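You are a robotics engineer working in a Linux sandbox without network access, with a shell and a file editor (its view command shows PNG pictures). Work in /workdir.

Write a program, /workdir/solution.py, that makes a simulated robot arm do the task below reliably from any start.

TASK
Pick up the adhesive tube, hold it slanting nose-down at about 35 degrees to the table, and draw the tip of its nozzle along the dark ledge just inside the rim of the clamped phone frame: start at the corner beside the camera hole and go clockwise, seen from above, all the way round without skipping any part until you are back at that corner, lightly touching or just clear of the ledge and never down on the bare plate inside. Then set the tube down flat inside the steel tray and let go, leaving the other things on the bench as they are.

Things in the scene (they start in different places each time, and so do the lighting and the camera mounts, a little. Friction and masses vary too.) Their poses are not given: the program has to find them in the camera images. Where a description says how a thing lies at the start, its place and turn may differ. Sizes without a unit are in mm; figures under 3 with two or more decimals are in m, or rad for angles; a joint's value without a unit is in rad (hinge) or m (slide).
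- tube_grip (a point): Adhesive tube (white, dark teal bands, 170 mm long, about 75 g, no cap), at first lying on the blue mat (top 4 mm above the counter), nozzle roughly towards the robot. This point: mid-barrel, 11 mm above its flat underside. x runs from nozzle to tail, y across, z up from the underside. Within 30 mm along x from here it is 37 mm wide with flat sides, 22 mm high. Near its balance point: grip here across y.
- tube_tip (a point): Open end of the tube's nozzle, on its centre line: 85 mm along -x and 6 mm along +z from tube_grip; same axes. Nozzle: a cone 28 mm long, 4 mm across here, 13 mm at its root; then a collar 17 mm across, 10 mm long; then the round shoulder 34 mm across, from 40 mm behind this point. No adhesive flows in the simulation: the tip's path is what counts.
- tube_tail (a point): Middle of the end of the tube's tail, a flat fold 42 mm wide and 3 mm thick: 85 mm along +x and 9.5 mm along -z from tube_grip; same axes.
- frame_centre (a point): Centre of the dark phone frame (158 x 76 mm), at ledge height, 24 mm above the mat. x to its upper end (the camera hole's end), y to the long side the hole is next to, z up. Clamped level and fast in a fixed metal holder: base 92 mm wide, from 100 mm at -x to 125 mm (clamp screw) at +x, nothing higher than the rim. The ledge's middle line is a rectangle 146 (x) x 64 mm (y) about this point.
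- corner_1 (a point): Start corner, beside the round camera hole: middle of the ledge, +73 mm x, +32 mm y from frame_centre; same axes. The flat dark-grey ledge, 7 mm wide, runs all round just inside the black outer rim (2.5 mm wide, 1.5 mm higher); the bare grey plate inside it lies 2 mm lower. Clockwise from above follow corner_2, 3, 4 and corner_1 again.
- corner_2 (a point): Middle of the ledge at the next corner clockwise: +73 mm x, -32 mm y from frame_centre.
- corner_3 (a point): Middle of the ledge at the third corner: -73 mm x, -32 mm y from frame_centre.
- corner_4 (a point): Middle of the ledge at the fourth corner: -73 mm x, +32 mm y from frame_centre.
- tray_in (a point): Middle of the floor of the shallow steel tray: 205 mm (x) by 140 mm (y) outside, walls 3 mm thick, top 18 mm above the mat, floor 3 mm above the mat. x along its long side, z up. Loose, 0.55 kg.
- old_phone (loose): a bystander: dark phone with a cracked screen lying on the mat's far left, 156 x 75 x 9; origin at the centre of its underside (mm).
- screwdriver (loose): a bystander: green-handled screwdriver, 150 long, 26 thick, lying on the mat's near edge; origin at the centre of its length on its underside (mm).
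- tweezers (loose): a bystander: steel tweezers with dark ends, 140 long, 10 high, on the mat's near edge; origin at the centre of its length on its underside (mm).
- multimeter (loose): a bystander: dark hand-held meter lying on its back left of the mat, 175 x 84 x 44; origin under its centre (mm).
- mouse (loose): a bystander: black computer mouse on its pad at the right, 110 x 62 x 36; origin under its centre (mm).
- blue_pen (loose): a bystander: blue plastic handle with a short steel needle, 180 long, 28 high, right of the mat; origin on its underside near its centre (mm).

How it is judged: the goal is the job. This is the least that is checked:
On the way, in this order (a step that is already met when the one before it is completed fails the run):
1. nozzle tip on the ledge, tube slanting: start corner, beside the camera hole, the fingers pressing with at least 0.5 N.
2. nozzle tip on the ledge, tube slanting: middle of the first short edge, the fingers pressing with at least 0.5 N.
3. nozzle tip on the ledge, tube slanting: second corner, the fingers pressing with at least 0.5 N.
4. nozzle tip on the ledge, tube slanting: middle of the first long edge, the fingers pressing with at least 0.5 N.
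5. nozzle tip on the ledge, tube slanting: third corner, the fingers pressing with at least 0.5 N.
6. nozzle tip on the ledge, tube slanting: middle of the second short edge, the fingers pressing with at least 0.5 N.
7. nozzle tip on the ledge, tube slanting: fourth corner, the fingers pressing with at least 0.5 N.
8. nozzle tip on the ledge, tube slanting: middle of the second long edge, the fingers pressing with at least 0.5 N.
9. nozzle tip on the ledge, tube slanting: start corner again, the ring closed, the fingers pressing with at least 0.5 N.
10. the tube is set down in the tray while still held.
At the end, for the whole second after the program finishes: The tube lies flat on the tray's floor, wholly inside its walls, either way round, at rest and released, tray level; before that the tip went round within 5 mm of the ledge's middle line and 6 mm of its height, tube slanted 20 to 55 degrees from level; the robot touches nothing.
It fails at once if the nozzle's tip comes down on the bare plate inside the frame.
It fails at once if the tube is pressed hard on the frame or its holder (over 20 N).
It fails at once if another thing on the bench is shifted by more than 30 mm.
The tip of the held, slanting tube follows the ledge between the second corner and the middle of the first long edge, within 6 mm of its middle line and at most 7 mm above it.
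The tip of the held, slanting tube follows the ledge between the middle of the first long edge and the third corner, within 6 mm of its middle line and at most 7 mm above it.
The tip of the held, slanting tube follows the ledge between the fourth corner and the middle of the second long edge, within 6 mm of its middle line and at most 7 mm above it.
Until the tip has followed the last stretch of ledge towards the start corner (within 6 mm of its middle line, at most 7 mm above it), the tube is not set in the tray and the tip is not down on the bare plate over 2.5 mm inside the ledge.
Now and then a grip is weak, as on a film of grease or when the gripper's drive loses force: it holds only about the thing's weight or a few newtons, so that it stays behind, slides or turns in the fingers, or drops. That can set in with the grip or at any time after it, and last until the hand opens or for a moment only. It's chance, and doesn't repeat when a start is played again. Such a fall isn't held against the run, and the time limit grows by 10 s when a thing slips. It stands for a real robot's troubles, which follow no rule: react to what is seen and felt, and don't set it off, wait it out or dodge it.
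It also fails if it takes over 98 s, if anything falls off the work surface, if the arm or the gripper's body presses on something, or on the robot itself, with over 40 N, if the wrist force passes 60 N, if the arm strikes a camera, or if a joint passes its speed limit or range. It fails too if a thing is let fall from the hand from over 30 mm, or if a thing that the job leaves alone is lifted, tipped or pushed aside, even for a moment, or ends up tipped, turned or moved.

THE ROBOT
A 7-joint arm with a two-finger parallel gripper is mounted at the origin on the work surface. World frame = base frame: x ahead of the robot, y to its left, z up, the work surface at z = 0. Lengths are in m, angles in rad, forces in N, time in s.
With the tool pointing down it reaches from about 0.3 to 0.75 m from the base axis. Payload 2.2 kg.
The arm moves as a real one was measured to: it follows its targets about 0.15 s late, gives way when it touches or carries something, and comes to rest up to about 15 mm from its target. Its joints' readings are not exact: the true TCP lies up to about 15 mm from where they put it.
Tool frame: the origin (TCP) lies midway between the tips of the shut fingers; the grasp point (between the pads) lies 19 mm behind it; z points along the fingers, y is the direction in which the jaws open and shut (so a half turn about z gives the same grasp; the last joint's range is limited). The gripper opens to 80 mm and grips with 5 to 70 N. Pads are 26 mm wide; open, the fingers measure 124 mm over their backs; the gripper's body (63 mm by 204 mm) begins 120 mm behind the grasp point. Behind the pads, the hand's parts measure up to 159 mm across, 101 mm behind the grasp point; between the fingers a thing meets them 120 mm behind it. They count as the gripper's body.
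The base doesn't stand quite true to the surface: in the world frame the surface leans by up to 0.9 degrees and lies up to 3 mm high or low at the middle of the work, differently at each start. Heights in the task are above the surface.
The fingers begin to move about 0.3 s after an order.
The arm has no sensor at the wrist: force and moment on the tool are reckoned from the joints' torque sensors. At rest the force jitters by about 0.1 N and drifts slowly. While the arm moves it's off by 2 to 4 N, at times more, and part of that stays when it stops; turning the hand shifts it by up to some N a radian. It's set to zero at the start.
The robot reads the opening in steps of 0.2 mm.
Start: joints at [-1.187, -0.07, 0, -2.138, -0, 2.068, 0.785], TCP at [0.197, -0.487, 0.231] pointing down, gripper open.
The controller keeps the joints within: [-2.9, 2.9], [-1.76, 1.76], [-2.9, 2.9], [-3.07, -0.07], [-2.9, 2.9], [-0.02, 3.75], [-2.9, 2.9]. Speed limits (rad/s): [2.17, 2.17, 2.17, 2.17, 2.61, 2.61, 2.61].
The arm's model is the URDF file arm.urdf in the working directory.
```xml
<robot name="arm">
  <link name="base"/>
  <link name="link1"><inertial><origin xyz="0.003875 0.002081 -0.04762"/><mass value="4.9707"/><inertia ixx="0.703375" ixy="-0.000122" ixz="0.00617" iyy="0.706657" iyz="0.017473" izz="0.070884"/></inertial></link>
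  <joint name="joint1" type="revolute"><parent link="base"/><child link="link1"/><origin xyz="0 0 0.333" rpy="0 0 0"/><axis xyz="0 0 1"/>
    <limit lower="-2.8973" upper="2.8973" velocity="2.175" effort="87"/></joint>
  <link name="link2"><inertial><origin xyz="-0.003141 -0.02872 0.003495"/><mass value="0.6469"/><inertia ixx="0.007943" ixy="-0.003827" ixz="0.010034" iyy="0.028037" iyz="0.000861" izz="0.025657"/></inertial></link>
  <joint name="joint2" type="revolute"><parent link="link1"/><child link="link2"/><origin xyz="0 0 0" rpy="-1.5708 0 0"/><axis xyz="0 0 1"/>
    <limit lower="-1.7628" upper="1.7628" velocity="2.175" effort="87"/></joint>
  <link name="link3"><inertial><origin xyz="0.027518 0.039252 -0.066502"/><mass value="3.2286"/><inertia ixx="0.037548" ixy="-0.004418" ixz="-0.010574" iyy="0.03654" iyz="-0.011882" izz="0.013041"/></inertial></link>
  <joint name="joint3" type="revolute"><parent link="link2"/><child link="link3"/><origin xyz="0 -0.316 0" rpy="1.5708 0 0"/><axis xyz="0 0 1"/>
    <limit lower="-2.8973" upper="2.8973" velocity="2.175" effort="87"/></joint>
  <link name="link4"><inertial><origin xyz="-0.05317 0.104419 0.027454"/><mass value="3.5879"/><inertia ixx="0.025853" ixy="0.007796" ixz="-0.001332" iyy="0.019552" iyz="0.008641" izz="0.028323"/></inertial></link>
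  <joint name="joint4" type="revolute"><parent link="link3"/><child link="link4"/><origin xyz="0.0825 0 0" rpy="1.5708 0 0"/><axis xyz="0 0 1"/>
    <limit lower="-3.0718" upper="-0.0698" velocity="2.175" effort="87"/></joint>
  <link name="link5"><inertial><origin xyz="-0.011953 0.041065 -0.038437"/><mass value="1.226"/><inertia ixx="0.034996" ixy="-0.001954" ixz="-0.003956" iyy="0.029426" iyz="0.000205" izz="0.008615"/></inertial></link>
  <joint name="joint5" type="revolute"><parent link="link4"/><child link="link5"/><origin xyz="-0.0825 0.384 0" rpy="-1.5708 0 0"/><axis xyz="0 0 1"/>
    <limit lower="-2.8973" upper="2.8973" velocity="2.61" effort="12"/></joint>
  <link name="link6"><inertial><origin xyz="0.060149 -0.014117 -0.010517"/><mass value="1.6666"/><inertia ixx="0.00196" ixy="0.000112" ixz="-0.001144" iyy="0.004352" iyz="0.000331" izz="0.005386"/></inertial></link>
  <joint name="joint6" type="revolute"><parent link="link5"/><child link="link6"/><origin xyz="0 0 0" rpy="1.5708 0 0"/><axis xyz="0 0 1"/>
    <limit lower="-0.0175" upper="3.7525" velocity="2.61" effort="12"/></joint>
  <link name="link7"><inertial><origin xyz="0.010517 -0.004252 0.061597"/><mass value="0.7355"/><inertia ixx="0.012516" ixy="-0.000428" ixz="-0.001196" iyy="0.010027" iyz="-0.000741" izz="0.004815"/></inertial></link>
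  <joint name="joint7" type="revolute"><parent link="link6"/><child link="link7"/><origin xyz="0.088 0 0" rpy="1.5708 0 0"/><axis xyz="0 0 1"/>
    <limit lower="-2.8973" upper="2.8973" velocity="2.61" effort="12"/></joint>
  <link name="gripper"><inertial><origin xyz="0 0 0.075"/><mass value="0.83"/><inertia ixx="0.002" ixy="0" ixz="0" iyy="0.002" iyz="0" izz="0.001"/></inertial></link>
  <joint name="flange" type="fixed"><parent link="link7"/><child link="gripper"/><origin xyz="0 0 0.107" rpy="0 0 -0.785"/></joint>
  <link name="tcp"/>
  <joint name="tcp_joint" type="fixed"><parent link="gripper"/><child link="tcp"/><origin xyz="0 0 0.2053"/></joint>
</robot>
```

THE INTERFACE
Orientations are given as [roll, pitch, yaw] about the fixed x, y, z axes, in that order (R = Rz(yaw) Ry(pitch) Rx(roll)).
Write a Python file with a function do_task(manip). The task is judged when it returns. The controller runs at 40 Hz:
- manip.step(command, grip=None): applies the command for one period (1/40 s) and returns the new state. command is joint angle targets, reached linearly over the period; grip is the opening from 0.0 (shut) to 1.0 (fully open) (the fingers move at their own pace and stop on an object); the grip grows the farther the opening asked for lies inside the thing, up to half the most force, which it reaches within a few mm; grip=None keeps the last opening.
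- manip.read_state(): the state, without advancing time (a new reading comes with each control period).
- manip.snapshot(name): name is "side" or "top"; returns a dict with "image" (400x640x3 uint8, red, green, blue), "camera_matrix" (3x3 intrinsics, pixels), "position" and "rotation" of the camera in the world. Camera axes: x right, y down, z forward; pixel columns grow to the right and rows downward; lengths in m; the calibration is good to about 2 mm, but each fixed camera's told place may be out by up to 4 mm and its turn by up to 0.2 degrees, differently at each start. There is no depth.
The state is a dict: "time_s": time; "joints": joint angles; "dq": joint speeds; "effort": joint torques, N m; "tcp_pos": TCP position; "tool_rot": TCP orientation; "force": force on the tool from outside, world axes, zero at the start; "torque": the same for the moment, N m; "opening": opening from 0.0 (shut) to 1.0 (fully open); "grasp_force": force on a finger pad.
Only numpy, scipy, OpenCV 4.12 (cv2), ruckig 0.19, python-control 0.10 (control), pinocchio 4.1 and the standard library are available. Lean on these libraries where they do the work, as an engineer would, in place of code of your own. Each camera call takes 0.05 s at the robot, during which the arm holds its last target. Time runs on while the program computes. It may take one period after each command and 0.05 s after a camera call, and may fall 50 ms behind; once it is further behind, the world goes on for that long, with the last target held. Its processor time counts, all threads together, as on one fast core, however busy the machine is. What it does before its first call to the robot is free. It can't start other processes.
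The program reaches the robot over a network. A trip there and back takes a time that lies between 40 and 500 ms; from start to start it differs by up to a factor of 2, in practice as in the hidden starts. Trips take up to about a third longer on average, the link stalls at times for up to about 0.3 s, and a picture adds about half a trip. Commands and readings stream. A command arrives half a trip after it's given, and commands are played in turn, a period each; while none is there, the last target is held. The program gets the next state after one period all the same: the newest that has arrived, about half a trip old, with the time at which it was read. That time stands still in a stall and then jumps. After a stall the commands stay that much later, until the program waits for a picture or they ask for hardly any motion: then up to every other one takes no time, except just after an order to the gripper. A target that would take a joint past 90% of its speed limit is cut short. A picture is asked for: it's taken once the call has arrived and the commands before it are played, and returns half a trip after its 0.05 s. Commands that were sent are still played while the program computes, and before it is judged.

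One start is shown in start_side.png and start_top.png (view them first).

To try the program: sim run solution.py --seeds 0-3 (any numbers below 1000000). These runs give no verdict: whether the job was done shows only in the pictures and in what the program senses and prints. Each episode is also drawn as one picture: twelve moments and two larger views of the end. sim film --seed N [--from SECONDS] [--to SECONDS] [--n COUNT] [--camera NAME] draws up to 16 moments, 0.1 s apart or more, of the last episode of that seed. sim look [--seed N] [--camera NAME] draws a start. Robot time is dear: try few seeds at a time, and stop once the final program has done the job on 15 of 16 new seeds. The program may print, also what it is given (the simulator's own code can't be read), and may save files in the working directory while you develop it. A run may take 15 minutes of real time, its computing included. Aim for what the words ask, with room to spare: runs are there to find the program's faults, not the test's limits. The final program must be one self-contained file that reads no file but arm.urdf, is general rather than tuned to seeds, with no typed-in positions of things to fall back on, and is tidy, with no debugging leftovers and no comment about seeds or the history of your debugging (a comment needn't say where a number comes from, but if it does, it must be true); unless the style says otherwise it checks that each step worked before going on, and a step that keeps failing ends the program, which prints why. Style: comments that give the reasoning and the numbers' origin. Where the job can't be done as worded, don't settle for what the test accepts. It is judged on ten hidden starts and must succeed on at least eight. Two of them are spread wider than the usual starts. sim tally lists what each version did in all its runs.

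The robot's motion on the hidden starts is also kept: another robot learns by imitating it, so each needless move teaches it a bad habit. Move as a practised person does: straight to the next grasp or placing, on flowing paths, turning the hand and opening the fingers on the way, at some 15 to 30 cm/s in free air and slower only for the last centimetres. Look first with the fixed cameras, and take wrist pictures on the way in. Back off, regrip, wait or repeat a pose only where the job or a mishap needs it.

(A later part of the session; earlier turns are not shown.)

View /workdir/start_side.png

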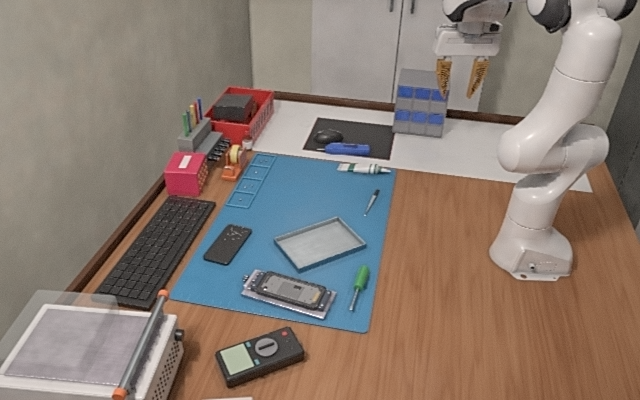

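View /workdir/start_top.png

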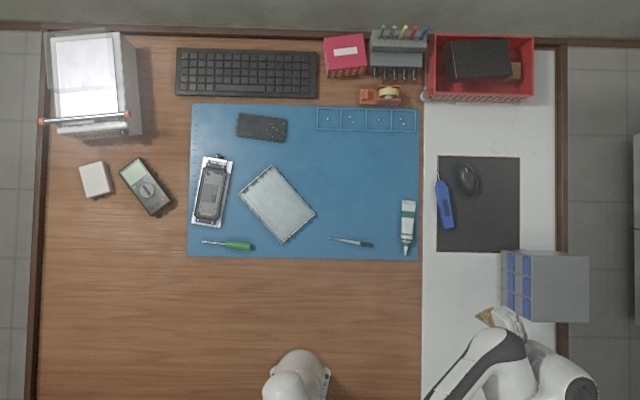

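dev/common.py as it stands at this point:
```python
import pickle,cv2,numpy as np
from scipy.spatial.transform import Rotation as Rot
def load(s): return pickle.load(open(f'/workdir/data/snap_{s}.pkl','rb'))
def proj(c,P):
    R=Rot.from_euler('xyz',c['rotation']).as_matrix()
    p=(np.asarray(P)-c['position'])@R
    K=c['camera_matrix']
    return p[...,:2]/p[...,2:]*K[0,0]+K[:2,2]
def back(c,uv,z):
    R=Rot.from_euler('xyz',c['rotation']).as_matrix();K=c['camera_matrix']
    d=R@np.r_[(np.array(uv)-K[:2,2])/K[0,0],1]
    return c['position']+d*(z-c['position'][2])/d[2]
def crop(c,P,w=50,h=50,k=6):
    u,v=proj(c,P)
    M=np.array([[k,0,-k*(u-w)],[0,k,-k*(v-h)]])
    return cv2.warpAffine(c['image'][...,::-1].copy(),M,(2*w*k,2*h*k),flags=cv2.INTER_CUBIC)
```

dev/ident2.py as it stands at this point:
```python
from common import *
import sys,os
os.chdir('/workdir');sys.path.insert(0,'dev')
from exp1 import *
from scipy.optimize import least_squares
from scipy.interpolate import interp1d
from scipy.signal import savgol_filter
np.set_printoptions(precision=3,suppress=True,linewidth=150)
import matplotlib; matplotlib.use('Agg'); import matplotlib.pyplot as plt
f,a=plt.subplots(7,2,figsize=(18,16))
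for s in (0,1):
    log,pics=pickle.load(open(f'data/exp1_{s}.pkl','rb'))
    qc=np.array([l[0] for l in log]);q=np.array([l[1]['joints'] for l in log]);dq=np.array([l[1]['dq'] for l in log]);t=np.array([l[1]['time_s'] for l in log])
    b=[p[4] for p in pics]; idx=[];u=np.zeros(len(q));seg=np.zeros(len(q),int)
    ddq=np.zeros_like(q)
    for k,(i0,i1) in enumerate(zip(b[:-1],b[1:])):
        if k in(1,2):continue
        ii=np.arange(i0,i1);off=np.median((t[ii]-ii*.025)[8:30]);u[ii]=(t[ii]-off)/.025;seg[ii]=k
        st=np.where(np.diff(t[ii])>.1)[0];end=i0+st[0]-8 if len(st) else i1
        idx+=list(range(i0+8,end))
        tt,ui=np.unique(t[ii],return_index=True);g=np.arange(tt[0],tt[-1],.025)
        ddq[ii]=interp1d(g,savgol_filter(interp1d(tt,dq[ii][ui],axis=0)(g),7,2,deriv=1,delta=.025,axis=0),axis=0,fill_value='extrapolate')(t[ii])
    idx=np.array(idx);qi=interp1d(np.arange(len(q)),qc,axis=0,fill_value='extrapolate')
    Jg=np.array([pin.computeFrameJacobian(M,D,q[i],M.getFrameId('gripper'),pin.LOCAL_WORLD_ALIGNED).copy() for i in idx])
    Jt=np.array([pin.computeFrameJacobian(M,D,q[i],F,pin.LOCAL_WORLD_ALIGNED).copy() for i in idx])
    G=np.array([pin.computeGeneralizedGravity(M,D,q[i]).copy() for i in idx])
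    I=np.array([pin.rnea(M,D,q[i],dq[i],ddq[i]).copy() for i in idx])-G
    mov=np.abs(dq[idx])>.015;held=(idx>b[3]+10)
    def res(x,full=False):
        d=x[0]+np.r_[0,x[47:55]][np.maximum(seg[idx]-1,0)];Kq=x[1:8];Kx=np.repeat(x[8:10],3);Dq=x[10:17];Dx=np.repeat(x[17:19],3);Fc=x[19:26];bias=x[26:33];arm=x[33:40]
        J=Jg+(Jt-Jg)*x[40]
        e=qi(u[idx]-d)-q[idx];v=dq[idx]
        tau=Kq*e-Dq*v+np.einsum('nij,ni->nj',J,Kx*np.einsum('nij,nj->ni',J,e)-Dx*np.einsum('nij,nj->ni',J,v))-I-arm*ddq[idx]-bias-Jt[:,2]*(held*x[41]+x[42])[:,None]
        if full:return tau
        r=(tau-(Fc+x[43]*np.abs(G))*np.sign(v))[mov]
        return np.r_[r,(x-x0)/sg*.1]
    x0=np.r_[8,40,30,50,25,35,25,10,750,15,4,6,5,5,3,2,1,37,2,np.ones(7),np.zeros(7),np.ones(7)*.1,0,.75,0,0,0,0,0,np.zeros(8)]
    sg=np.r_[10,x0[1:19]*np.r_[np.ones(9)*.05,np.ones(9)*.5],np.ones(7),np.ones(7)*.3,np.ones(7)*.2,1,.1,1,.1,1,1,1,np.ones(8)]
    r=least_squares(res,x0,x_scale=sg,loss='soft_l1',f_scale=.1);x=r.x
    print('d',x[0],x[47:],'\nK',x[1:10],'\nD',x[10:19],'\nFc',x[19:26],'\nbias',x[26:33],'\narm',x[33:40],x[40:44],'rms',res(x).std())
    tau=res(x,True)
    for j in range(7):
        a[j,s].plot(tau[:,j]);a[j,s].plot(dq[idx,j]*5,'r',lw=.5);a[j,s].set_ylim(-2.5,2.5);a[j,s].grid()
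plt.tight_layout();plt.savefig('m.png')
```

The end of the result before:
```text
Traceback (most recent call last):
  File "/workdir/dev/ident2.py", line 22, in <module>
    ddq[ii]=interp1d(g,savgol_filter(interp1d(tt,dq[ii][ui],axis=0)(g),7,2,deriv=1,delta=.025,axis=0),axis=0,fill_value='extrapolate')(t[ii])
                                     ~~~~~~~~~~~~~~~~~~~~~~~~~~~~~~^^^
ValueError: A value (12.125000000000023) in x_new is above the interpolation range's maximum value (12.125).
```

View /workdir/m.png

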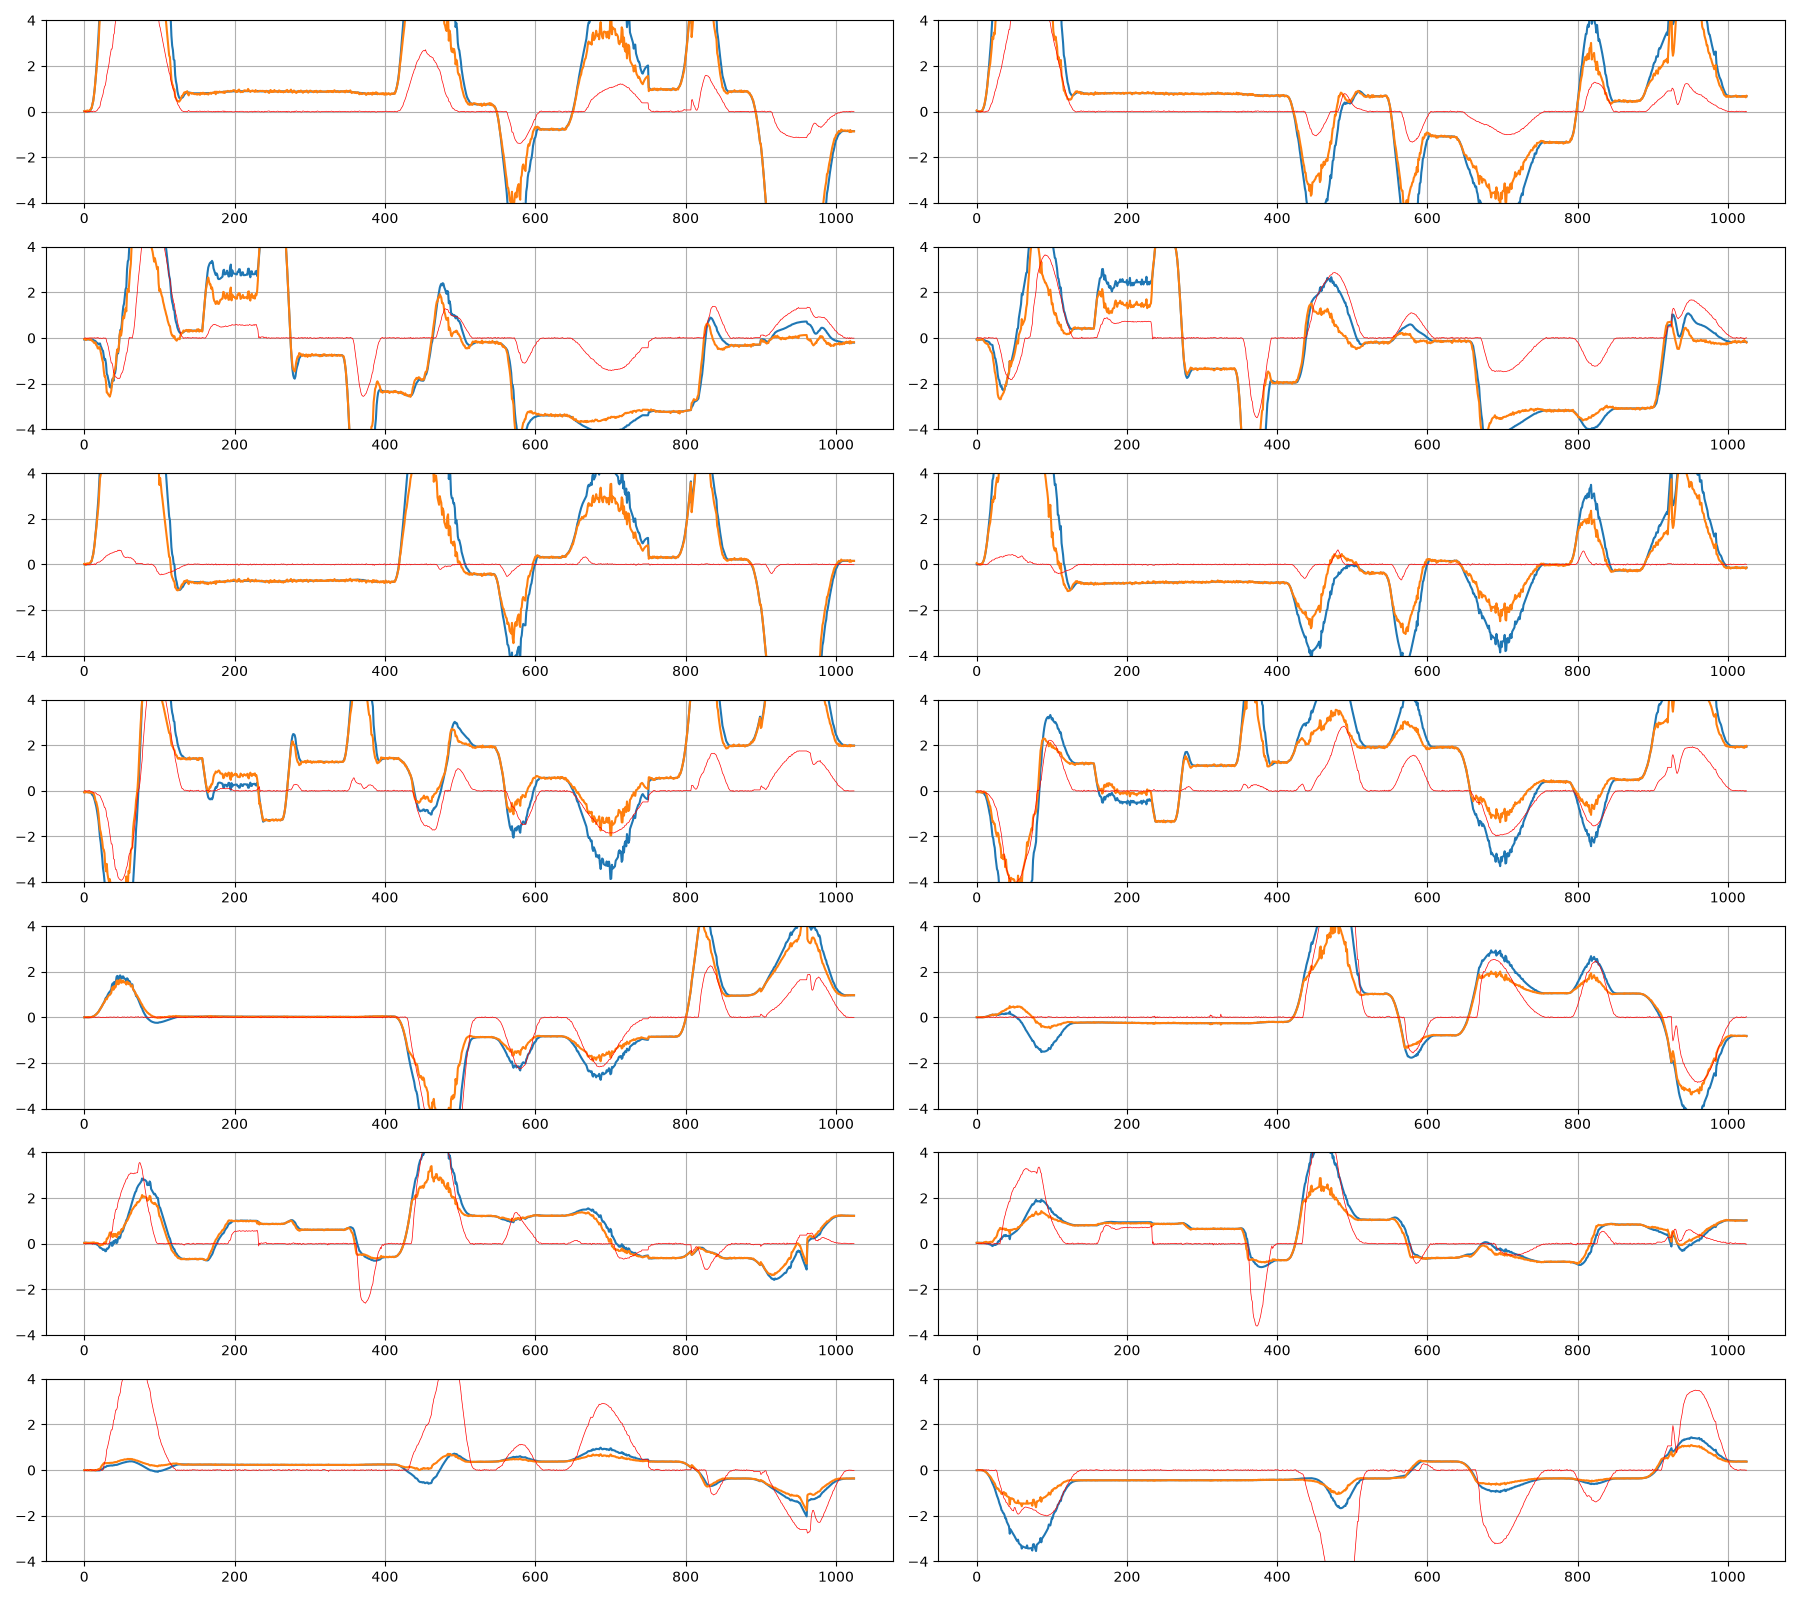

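```bash
cd /workdir/dev; sed -i 's/g=np.arange(tt\[0\],tt\[-1\],.025)/g=np.arange(tt[0],tt[-1]-1e-6,.025)/' ident2.py; python3 ident2.py
```

View /workdir/m.png

```text
d 9.116800957705173 [ 0.    -1.272 -0.744  0.    -0.61   0.     0.     0.   ] 
K [ 39.663  28.776  48.301  25.32   28.891  19.911   7.98  686.173  15.793] 
D [ 6.16   6.286  5.634  6.208  3.306  2.     1.121 43.844  2.226] 
Fc [0.777 1.208 0.732 0.401 0.7   0.697 0.347] 
bias [-0.02  -0.413 -0.105  0.292  0.026  0.094 -0.05 ] 
arm [0.173 0.233 0.127 0.232 0.108 0.041 0.035] [-0.019  0.802  1.044  0.011] rms 0.0894216968213046
d 6.747770463352742 [-0.    -0.296 -0.197 -0.073 -0.015 -0.027  0.023  0.   ] 
K [ 12.983  30.379  40.931  18.899  26.741  16.812   9.684 505.789  10.376] 
D [ 3.767  6.039  4.408  4.846  3.134  1.699  1.33  31.173  1.699] 
Fc [0.424 1.083 0.486 0.333 0.664 0.576 0.332] 
bias [-0.198 -0.206 -0.113  0.088  0.124 -0.033 -0.01 ] 
arm [-0.094  0.084  0.261  0.029  0.095  0.07   0.073] [0.012 0.588 0.894 0.007] rms 0.08929241423131998
```

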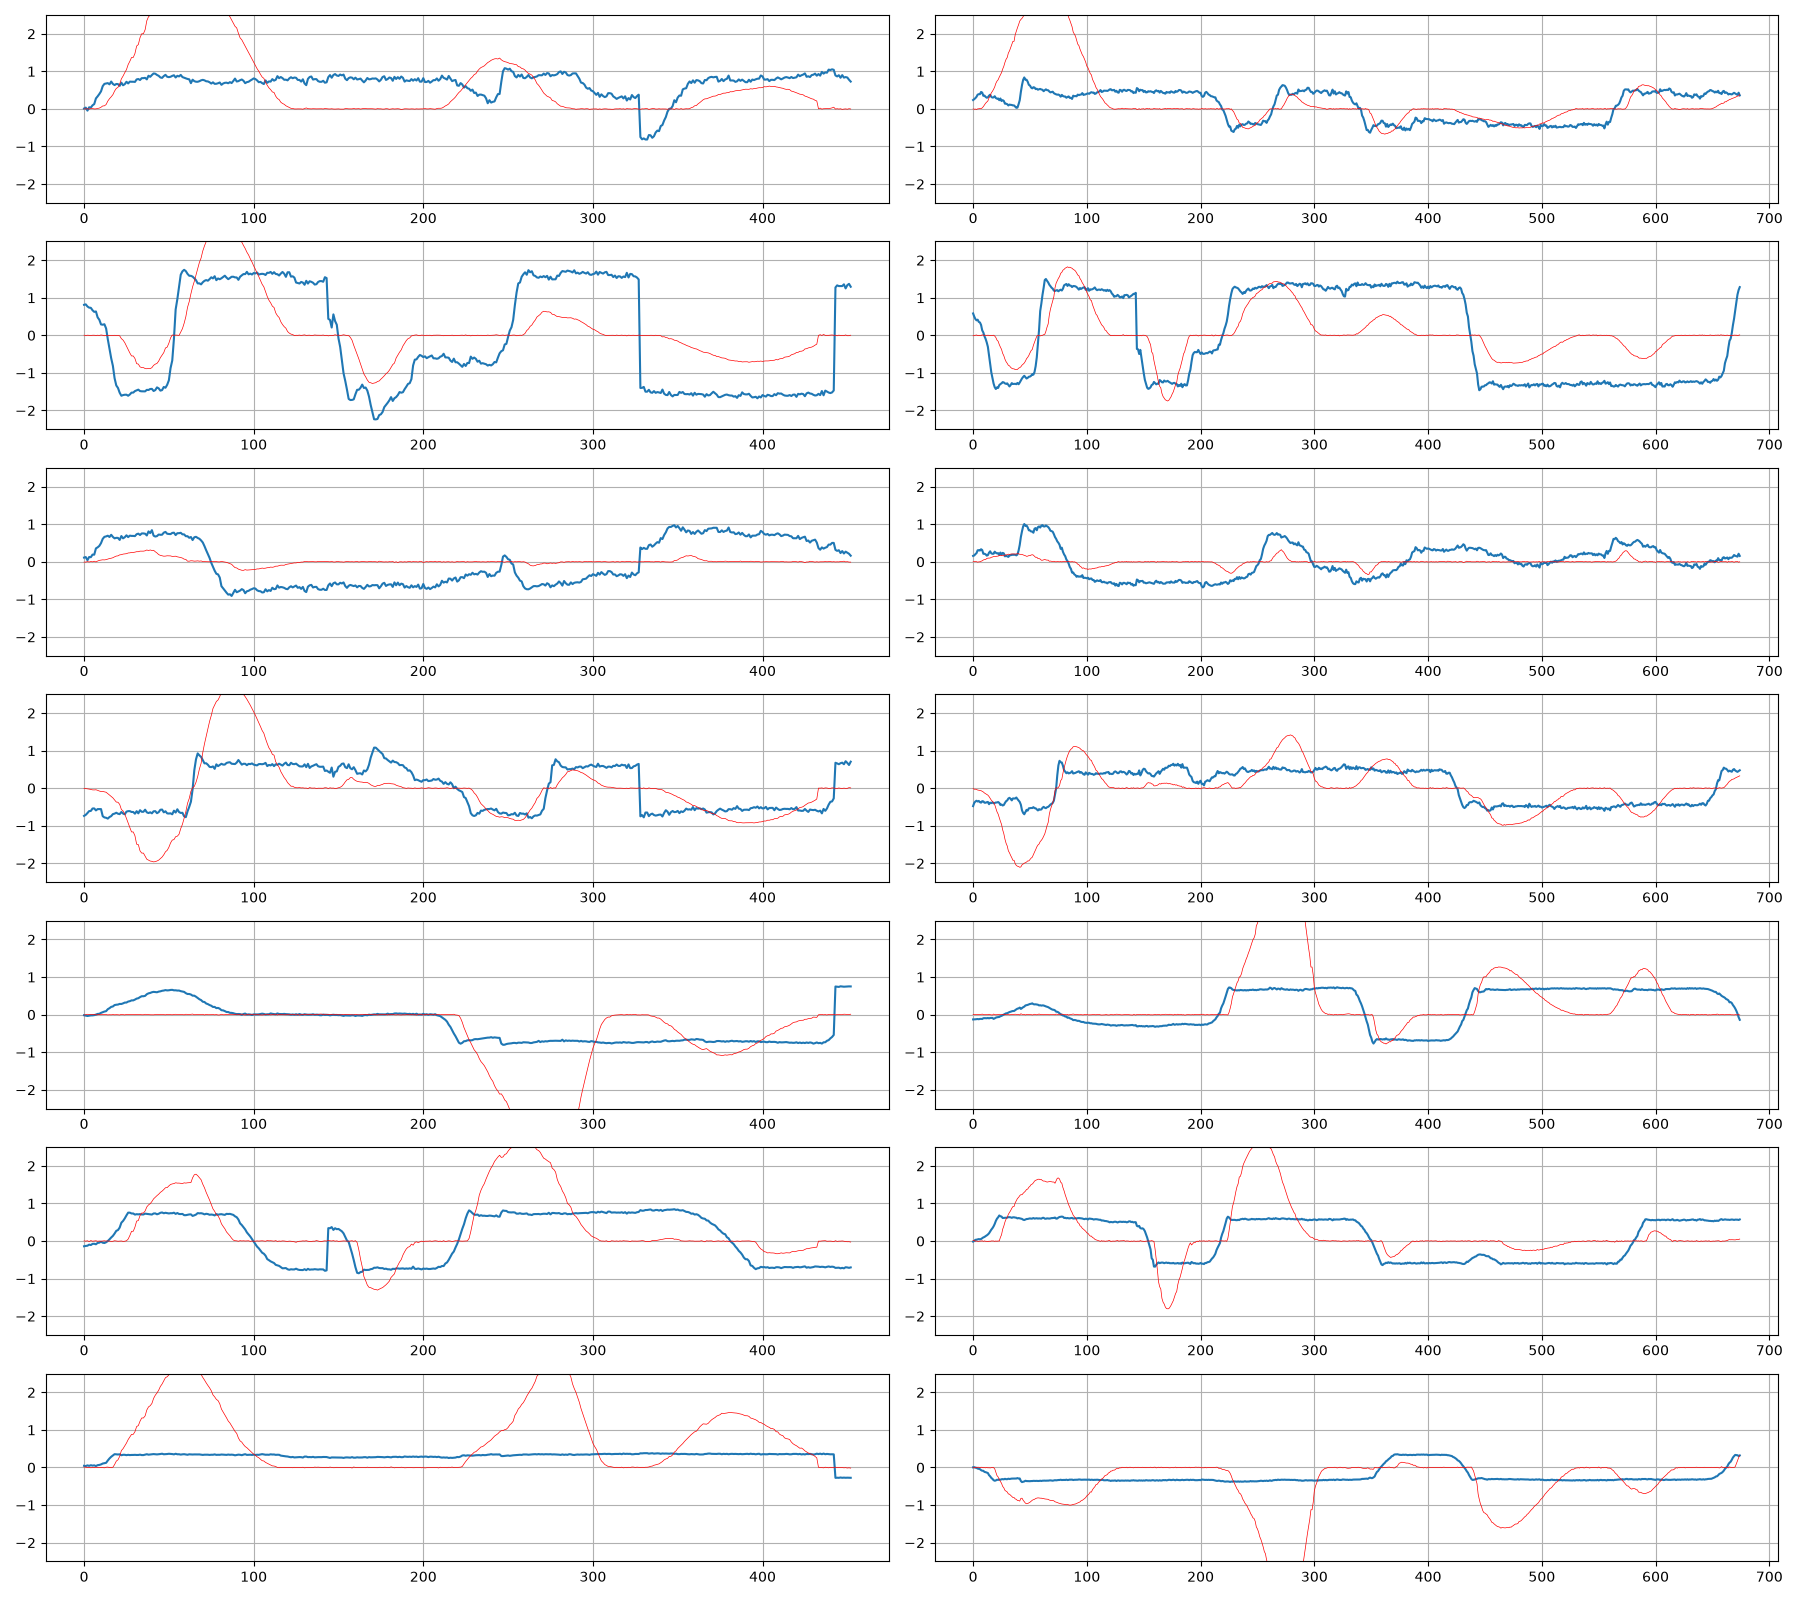

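```bash
cd /workdir/dev; cat > vis.py <<'E'
import cv2,numpy as np
from scipy.spatial.transform import Rotation as Rot
cv2.setNumThreads(1)
FINE=5
YCC=np.array([[.299,.587,.114],[.5,-.419,-.081],[-.169,-.331,.5]],np.float32)
class Photo:
    def __init__(s,c):
        s.rgb=c['image'].astype(np.float32); s.img=s.rgb@YCC.T
        s.R=Rot.from_euler('xyz',c['rotation']).as_matrix();s.pos=np.array(c['position']);K=c['camera_matrix'];s.f=K[0,0];s.c=K[:2,2].copy()
    def project(s,P):
        p=(P-s.pos)@s.R; return p[...,:2]/p[...,2:]*s.f+s.c
    def window(s,P,m):
        uv=s.project(P).reshape(-1,2);a=np.floor(uv.min(0)-m).astype(int);b=np.ceil(uv.max(0)+m).astype(int)
        return a,b
def pose(p,r): 
    T=np.eye(4);T[:3,:3]=Rot.from_rotvec(r).as_matrix();T[:3,3]=p;return T
def apply(T,P): return P@T[:3,:3].T+T[:3,3]
def raster(uv,order,win,fine=FINE):
    a,b=win;lab=np.zeros(((b[1]-a[1])*fine,(b[0]-a[0])*fine),np.uint16)
    q=np.rint(((uv-a+.5)*fine-.5)*16).astype(np.int32)
    for i in order: cv2.fillConvexPoly(lab,q[i],int(i)+1,cv2.LINE_8,4)
    return lab
def shrink(lab,table,fine=FINE):
    t=np.vstack([np.zeros(table.shape[1]),table]).astype(np.float32)
    im=t.take(lab,0);h,w=lab.shape
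    return cv2.resize(im,(w//fine,h//fine),interpolation=cv2.INTER_AREA).reshape(h//fine,w//fine,-1)
def G(im,s): return cv2.GaussianBlur(im,(0,0),s).reshape(im.shape)
def lum(im,psf):
    a=G(im,psf[0]);return a+psf[1]*(a-G(a,psf[2]))
def rect(x0,x1,y0,y1,z): return [(x0,y0,z),(x1,y0,z),(x1,y1,z),(x0,y1,z)]
E
cat > fitframe.py <<'E'
from vis import *
from common import load,pickle
import sys
np.set_printoptions(precision=2,suppress=True,linewidth=170)
P0=dict(px=69.5,py=28.5,mx0=-28,mx1=28,my0=-19,my1=25,mz=-2,cx0=-20.5,cx1=-3.5,cy0=-18.5,cy1=-6,cz=-1.5,ox0=-68,ox1=-60,oy=15,oz=-1.5,hx=57.5,hy=18.5,hr=4,hz=-2,sx0=62.5,sx1=67,sy0=-20,sy1=4,sz=-1.5,kx=62,ky=21,kz=-.5,s1=.6,am=.8,s2=1.3,sc=1.3)
def model(p):
    g=type('o',(),p);Q=[];m=[]
    def add(k,*r):Q.append(rect(*r));m.append(k)
    add(0,-100,100,-60,60,-2)
    add(1,-g.px,g.px,-g.py,g.py,-2)
    add(2,g.mx0,g.mx1,g.my0,g.my1,g.mz);add(3,g.cx0,g.cx1,g.cy0,g.cy1,g.cz);add(4,g.ox0,g.ox1,-g.oy,g.oy,g.oz)
    add(5,g.hx-g.hr,g.hx+g.hr,g.hy-g.hr,g.hy+g.hr,g.hz);add(6,g.sx0,g.sx1,g.sy0,g.sy1,g.sz)
    for a in(-1,1):
        for b in (-1,1): add(7,a*g.kx,a*g.px,b*g.ky,b*g.py,g.kz)
    for a in(-1,1):
        add(7,a*g.px,a*76.5,-35.5,35.5,0);add(7,-76.5,76.5,a*g.py,a*35.5,0)
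    for a in(-1,1):
        add(8,a*76.5,a*85,-45,45,1.5);add(8,-85,85,a*35.5,a*45,1.5)
    return np.array(Q)/1000,np.eye(9)[m]
def render(ph,T,sh,p,win):
    Q,B=model(p);lab=raster(ph.project(apply(T,Q))+sh,range(len(Q)),win,8);c=shrink(lab,B,8)
    return lum(c,(p['s1'],p['am'],p['s2'])),G(c,p['sc'])
def setup(ph,T,sh):
    q=apply(T,np.array([rect(-74,74,-33,33,0)])/1000);win=ph.window(q,8)
    m=shrink(raster(ph.project(q)+sh,[0],win),np.ones((1,1)))[...,0]>.5
    return win,m,ph.img[win[0][1]:win[1][1],win[0][0]:win[1][0]]
def resid(ph,T,sh,p,S,full=False):
    win,m,I=S;L,C=render(ph,T,sh,p,win)
    def fit(A,y):
        a=A[m].astype(float);return A@np.linalg.solve(a.T@a+1e-4*np.eye(9),a.T@y[m])
    M=np.dstack([fit(L,I[...,:1]),fit(C,I[...,1:])])
    if full:return I,M,m
    return (I-M)[m].ravel()
def state(T0,x): return T0@pose(x[:3]/1000,x[3:6]/100),[x[6:8]/3,x[8:10]/3]
SG=np.array([50,50,4,.8,.8,50,4,4,4,4.])
if __name__=='__main__':
    ps=pickle.load(open('frame_ps.pkl','rb'));N=24
    PH=[[Photo(load(s)[n]) for n in('top','side')] for s in range(N)]
    T0=[pose([*ps[s][:2],.028],[0,0,ps[s][2]]) for s in range(N)];X=np.zeros((N,10))
    p=dict(P0);free=[k for k in p if k not in('px','py')]
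    for it in range(9):
        H=0;g=0;rm=[]
        for s in range(N):
            for k in range(6 if it==0 else 1):
                T,sh=state(T0[s],X[s]);S=[setup(ph,T,h) for ph,h in zip(PH[s],sh)]
                def f(x,p=p):
                    T,sh=state(T0[s],x);return np.concatenate([resid(ph,T,h,p,u) for ph,h,u in zip(PH[s],sh,S)])
                r=f(X[s]);w=1/np.sqrt(1+(r/10)**2)/8
                J=np.stack([(f(X[s]+e)-f(X[s]-e))/1.4 for e in np.eye(10)*.7],1)*w[:,None]
                A=J.T@J+np.diag(SG**-2.);b=J.T@(r*w)+X[s]/SG**2
                X[s]-=np.linalg.solve(A,b)
            rm.append(r.std())
            if it>0:
                st={k:(.05 if k in('s1','am','s2','sc') else .5) for k in free}
                x=X[s];r=f(x)
                Jp=np.stack([(f(x,{**p,k:p[k]+st[k]})-f(x,{**p,k:p[k]-st[k]}))/2/st[k] for k in free],1)*w[:,None]
                Jp=Jp-J@np.linalg.solve(A,J.T@Jp);H=H+Jp.T@Jp;g=g+Jp.T@(r*w)
        if it>0:
            d=np.linalg.solve(H+np.eye(len(free))*np.array([20 if st[k]>.1 else 500 for k in free]),g)
            for k,v in zip(free,d):p[k]-=v
        print(it,np.mean(rm),flush=True)
    print({k:round(float(v),2) for k,v in p.items()});print(X,np.array(rm))
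    pickle.dump((p,X,T0),open('framefit.pkl','wb'))
    rows=[]
    for s in (0,1,3,5):
        T,sh=state(T0[s],X[s]);row=[]
        for ph,h in zip(PH[s],sh):
            I,M,m=resid(ph,T,h,p,setup(ph,T,h),True);inv=np.linalg.inv(YCC).T
            for im in (I@inv*1.4,M@inv*m[...,None]*1.4,128+(I-M)@inv*3*m[...,None]):
                c=np.zeros((80,90,3));im=im[:80,:90];c[:im.shape[0],:im.shape[1]]=im;row.append(c)
        rows.append(np.hstack(row))
    cv2.imwrite('../m.png',cv2.resize(np.vstack(rows)[...,::-1],None,fx=3.4,fy=3.4,interpolation=0))
E
export OMP_NUM_THREADS=1 OPENBLAS_NUM_THREADS=1; time python3 fitframe.py
```

View /workdir/m.png

```text
0 5.812439449002125
1 5.643493133091414
2 5.3176325363019386
3 5.130418315057536
4 5.002491628707264
5 4.902669261460632
6 4.825680984349888
7 4.767449113533254
8 4.700978330054666
{'px': 69.5, 'py': 28.5, 'mx0': -27.41, 'mx1': 27.89, 'my0': -18.76, 'my1': 25.38, 'mz': -0.65, 'cx0': -20.44, 'cx1': -3.42, 'cy0': -17.14, 'cy1': -6.84, 'cz': -0.4, 'ox0': -67.0, 'ox1': -61.14, 'oy': 14.48, 'oz': -0.18, 'hx': 58.31, 'hy': 17.61, 'hr': 3.57, 'hz': 0.95, 'sx0': 63.24, 'sx1': 67.6, 'sy0': -21.56, 'sy1': 3.56, 'sz': -0.66, 'kx': 61.82, 'ky': 20.41, 'kz': 0.12, 's1': 0.59, 'am': 0.46, 's2': 1.41, 'sc': 1.87}
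[[ -2.59   1.12   3.59   0.13   0.68   0.78   1.93  -1.19   6.89   1.37]
 [  1.18  -0.22   1.39  -0.67   1.32   0.27  -0.39   2.22   1.68  -0.2 ]
 [ -2.39   3.51   2.52  -0.08  -0.33   0.33   3.55  -0.14  -3.17   4.1 ]
 [  0.21  -1.34   0.79  -1.32  -1.41   0.47  -2.16   1.2    1.69   3.36]
 [ -2.13   5.52   3.6    0.31   0.92   0.51   5.46   0.95  -3.17   3.68]
 [ -0.34   2.55   3.11  -0.32   0.75   0.39   2.49   0.66   0.52   0.37]
 [  4.86   2.87   5.23  -1.79   0.56   0.32   2.83   6.08   4.08   3.66]
 [  7.72   1.78   0.41  -0.07  -0.49   0.19  -0.92   8.63   4.86  -0.02]
 [ -4.79   3.18  -2.17  -0.19   0.77  -0.27   2.05  -4.48  -0.67  -4.32]
 [  2.19   1.1   -3.32  -0.35   1.04   0.48   0.82   2.51   4.21  -3.19]
 [  0.25  -0.27   4.67  -0.76   1.21   0.89  -0.12   1.13   2.29  10.32]
 [  4.74   2.28  -0.15  -2.54   0.16   0.2   -0.18   5.73  -2.68   2.92]
 [ -2.18   0.36  -4.91  -3.89  -0.47   0.07  -0.34  -1.55  -2.55  -4.01]
 [ -6.84  -1.45   0.17  -0.91   1.36   0.72  -0.69  -6.47  -1.86  -1.71]
 [ -6.2    1.7   -1.81  -2.52  -0.81  -0.12  -0.09  -5.49  -8.97  -2.27]
 [  0.86   0.71  -4.38  -1.23   0.13   0.03  -0.36   1.36   4.2    1.11]
 [ -5.28   5.86  -3.79  -0.61   0.29  -0.13   4.88  -4.01 -10.74 -11.02]
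 [  7.25 -11.82   2.1    1.11   0.11   0.3  -13.06   6.39   1.25   4.87]
 [ -1.71   7.8   -1.36  -0.58  -0.94   0.14   6.86   1.66   2.71  -0.41]
 [ -0.44  -0.84  -3.81  -1.05  -1.44   0.25  -0.21   0.12  -2.3   -2.61]
 [  3.     3.77   4.62  -3.43  -0.59   0.46   3.33   3.95  -0.22   1.69]
 [ -3.5    1.36  -1.85  -1.49   1.58   0.03   1.45  -2.33   7.24  -1.85]
 [ -5.19  -0.86  -2.54  -1.98   0.99   0.56  -2.28  -4.05  -4.95   3.02]
 [  4.02   4.94  -0.95  -0.29  -0.06  -0.18   2.71   5.71   7.76   0.23]] [ 3.76  3.72  4.16  3.55  3.64  3.87  4.    4.08  4.96 10.51  4.01  4.79  7.59  4.15  3.98  4.43  4.73  4.97  3.89  4.84  5.39  4.85  4.05  4.92]
[ WARN:0@123.952] global loadsave.cpp:1063 imwrite_ Unsupported depth image for selected encoder is fallbacked to CV_8U.

real	2m4.453s
user	2m3.399s
sys	0m0.540s
```

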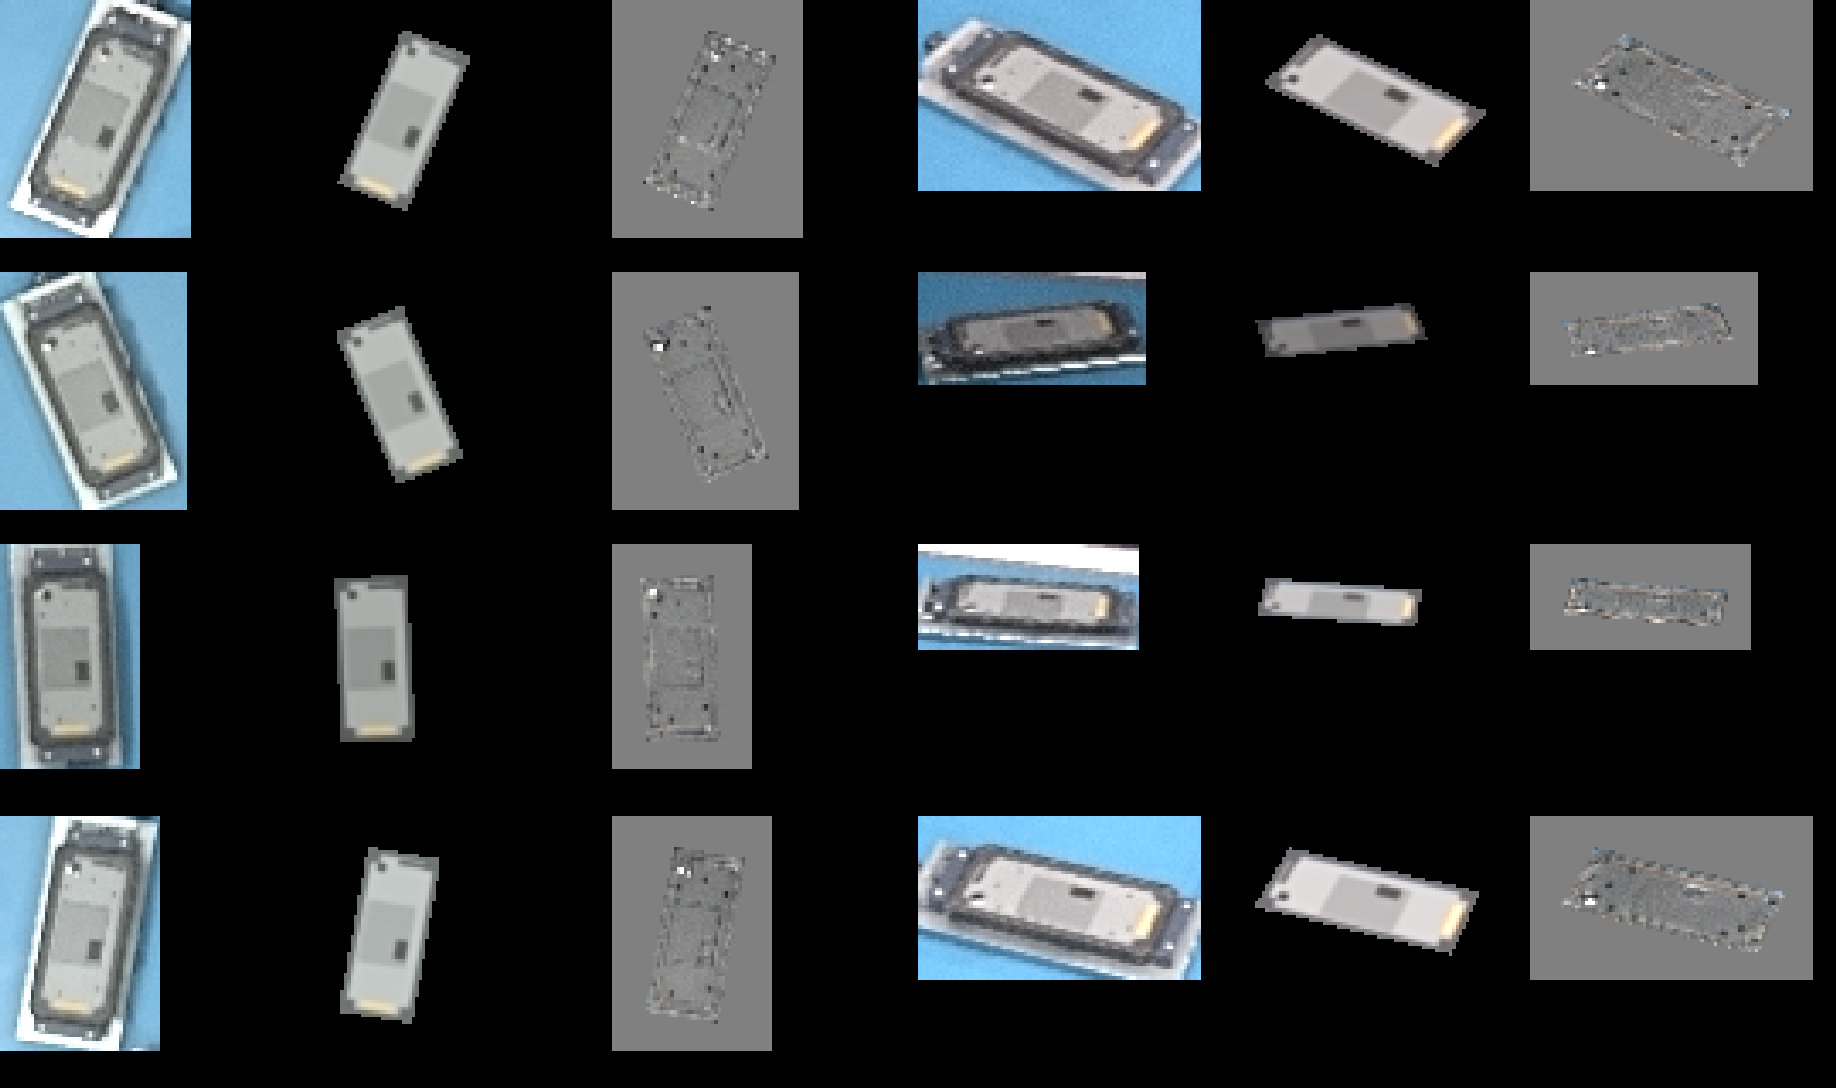

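```bash
cd /workdir/dev; cat > fitframe2.py <<'E'
from vis import *
from common import load,pickle
import sys
from multiprocessing import Pool
np.set_printoptions(precision=2,suppress=True,linewidth=170)
from fitframe import state,setup,SG
P0=pickle.load(open('framefit.pkl','rb'))[0];P0.pop('sc');P0.update(pz=-2,mz=-1.5,cz=-1.2,oz=-1.2,hz=-.5,sz=-1.2,kz=-.2)
def model(p):
    g=type('o',(),p);Q=[];m=[]
    def add(k,*r):Q.append(rect(*r));m.append(k)
    add(7,-100,100,-60,60,-2)
    add(1,-g.px,g.px,-g.py,g.py,g.pz)
    add(2,g.mx0,g.mx1,g.my0,g.my1,g.mz);add(3,g.cx0,g.cx1,g.cy0,g.cy1,g.cz);add(4,g.ox0,g.ox1,-g.oy,g.oy,g.oz)
    add(5,g.hx-g.hr,g.hx+g.hr,g.hy-g.hr,g.hy+g.hr,g.hz);add(6,g.sx0,g.sx1,g.sy0,g.sy1,g.sz)
    for a in(-1,1):
        for b in (-1,1): add(7,a*g.kx,a*g.px,b*g.ky,b*g.py,g.kz)
    for a in(-1,1):
        add(7,a*g.px,a*76.5,-35.5,35.5,0);add(7,-76.5,76.5,a*g.py,a*35.5,0)
    for a in(-1,1):
        add(8,a*76.5,a*85,-45,45,1.5);add(8,-85,85,a*35.5,a*45,1.5)
    return np.array(Q)/1000,np.eye(9)[m][:,1:]
def resid(ph,T,sh,p,S,full=False):
    win,m,I=S;Q,B=model(p);lab=raster(ph.project(apply(T,Q))+sh,range(len(Q)),win,10);c=shrink(lab,B,10)
    L=lum(c,(p['s1'],p['am'],p['s2']));a=L[m].astype(float);y=I[...,0]
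    M=L@np.linalg.solve(a.T@a+1e-4*np.eye(8),a.T@y[m])
    if full:return y,M,m
    return (y-M)[m]
_,X,T0=pickle.load(open('framefit.pkl','rb'));N=24
PH=[[Photo(load(s)[n]) for n in('top','side')] for s in range(N)]
free=[k for k in P0];st={k:(.05 if k in('s1','am','s2') else .5) for k in free}
SG=np.array([50,50,4,.6,.6,50,4,4,4,4.])
def one(a):
    s,x,p,it=a
    if it==0:
        T,sh=state(T0[s],x);ph=PH[s][1];S=setup(ph,T,sh[1]);best=[]
        for du in range(-5,6):
            for dv in range(-5,6):
                h=sh[1]+[du,dv];u=setup(ph,T,h);r=resid(ph,T,h,p,u);best.append((r.std()/u[2][u[1]][:,0].std(),du,dv))
        x[8:]+=3*np.array(min(best)[1:])
    for k in range(5 if it==0 else 2):
        T,sh=state(T0[s],x);S=[setup(ph,T,h) for ph,h in zip(PH[s],sh)]
        def f(x,p=p):
            T,sh=state(T0[s],x);return np.concatenate([resid(ph,T,h,p,u) for ph,h,u in zip(PH[s],sh,S)])
        r=f(x);w=1/np.sqrt(1+(r/10)**2)/10
        J=np.stack([(f(x+e)-f(x-e))/1.4 for e in np.eye(10)*.7],1)*w[:,None]
        A=J.T@J+np.diag(SG**-2.);b=J.T@(r*w)+x/SG**2
        x=x-np.linalg.solve(A,b)
    r=f(x)
    Jp=np.stack([(f(x,{**p,k:p[k]+st[k]})-f(x,{**p,k:p[k]-st[k]}))/2/st[k] for k in free],1)*w[:,None]
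    Jp=Jp-J@np.linalg.solve(A,J.T@Jp)
    return x,Jp.T@Jp,Jp.T@(r*w),r.std(),np.sqrt(np.diag(np.linalg.inv(A)))
if __name__=='__main__':
    p=dict(P0)
    with Pool(4) as pool:
      for it in range(14):
        o=pool.map(one,[(s,X[s],p,it) for s in range(N)]);X=np.array([a[0] for a in o])
        d=np.linalg.solve(sum(a[1] for a in o)+np.eye(len(free))*np.array([2 if st[k]>.1 else 20 for k in free]),sum(a[2] for a in o))
        for k,v in zip(free,d):p[k]-=v
        print(it,np.mean([a[3] for a in o]),flush=True)
    print({k:round(float(v),2) for k,v in p.items()});print(np.c_[X,[a[3] for a in o]],X.mean(0),X.std(0),o[0][4])
    pickle.dump((p,X,T0),open('framefit2.pkl','wb'))
E
export OMP_NUM_THREADS=1 OPENBLAS_NUM_THREADS=1; time python3 fitframe2.py
```

```text
0 7.6419710629376025
1 7.498098193368032
2 7.478473886416883
3 7.54167624523371
4 7.4850043377465765
5 7.4509158447565715
6 7.482240519211473
7 7.442248660171515
8 7.435691422472658
9 7.5001691975089555
10 7.44262586097285
11 7.540173615408133
12 7.47218905531895
13 7.454396799451825
{'px': 69.56, 'py': 28.34, 'mx0': -27.44, 'mx1': 27.95, 'my0': -18.83, 'my1': 25.45, 'mz': -0.35, 'cx0': -20.51, 'cx1': -3.4, 'cy0': -17.07, 'cy1': -6.81, 'cz': 0.22, 'ox0': -66.72, 'ox1': -61.25, 'oy': 14.7, 'oz': 0.22, 'hx': 58.18, 'hy': 17.73, 'hr': 3.57, 'hz': 1.23, 'sx0': 63.34, 'sx1': 67.57, 'sy0': -22.27, 'sy1': 3.69, 'sz': 0.02, 'kx': 61.84, 'ky': 20.54, 'kz': 0.55, 's1': 0.66, 'am': 0.98, 's2': 0.87, 'pz': 0.45}
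[[ -4.86  -0.68   1.35   0.7    0.94   0.63   0.87  -3.92   3.36  -0.21   6.43]
 [  3.98   2.73  -0.32   0.06   1.02   0.36   3.5    3.63   3.81  -3.16   6.45]
 [  1.33   4.3    4.25   0.54  -0.17   0.24   3.17   3.7    0.78   6.6    7.28]
 [  0.29  -4.75  -1.35  -1.03  -1.24   0.33  -5.09   1.27   1.48   3.32   6.07]
 [  1.6    6.69   0.59  -0.06   0.78   0.47   5.11   4.52   1.11   1.67   6.37]
 [  2.08   2.5   -0.2    0.82   0.71   0.44   1.46   3.04   3.27  -1.5    6.63]
 [ -2.2    4.71   2.86  -0.28   0.7    0.22   5.12  -0.65  -3.26  -1.55   6.79]
 [  3.85   4.33  -1.06   0.63  -0.12   0.07   2.37   5.47   1.89  -4.26   6.92]
 [ -6.07   6.81   0.57  -0.51   0.65  -0.27   5.19  -6.35  -2.2   -4.27   8.51]
 [ -1.3    3.29  -1.5   -0.68   1.2    0.49   2.36  -1.15   2.36   8.7    5.85]
 [ -2.49   5.36   4.26   0.06   1.52   0.81   5.93   0.34   2.79   5.09   6.88]
 [ 11.38   7.98  -0.07  -1.04  -0.29   0.35   2.66  13.8    4.99   2.63   7.68]
 [ -0.71   1.45  -4.22  -0.1   -0.84  -0.34   0.46   0.22   0.06  -2.09  13.84]
 [ -4.06  -1.01  -7.09   0.09   1.1    0.98  -2.28  -3.51   1.84  -7.2    7.16]
 [ -1.31  -7.32   1.26  -2.01  -0.44  -0.16  -7.59   1.61  -3.19   4.17   6.83]
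 [ -1.86   2.24  -7.27   0.09   0.64   0.05   1.87  -0.51   2.63  -2.75   7.64]
 [  3.74   6.27  -0.74  -0.04   0.2   -0.08   5.11   4.91   0.35  -6.18   7.95]
 [  4.84   1.54   1.19   0.65   0.05   0.37   0.26   5.73   1.34  -5.58   6.06]
 [  0.69   4.05   0.05   0.18  -0.89   0.06   2.75   2.68   2.93   3.99   6.71]
 [  2.97 -10.26  -4.96  -0.44  -1.    -0.03  -9.75   0.1   -3.77   1.64   8.2 ]
 [  0.79   0.18   8.44  -1.45  -0.49   0.45  -0.31   2.2   -3.02   7.57   8.93]
 [ -1.61   0.63  -5.18  -0.71   1.45   0.22  -0.21  -0.94   8.7   -3.42   8.28]
 [ -1.48   0.27  -7.15  -0.05   0.85   0.62  -1.51  -0.5   -0.16  -1.45   6.99]
 [  3.58   7.42  -2.56  -0.53   0.03  -0.28   5.04   6.02   8.69  -2.87   8.46]] [ 0.55  2.03 -0.79 -0.21  0.26  0.25  1.1   1.74  1.53 -0.05] [3.66 4.44 3.78 0.69 0.79 0.34 3.97 4.01 3.21 4.4 ] [0.77 0.67 1.   0.26 0.16 0.14 0.81 0.73 0.85 0.94]

real	1m15.947s
user	4m37.908s
sys	0m0.972s
```

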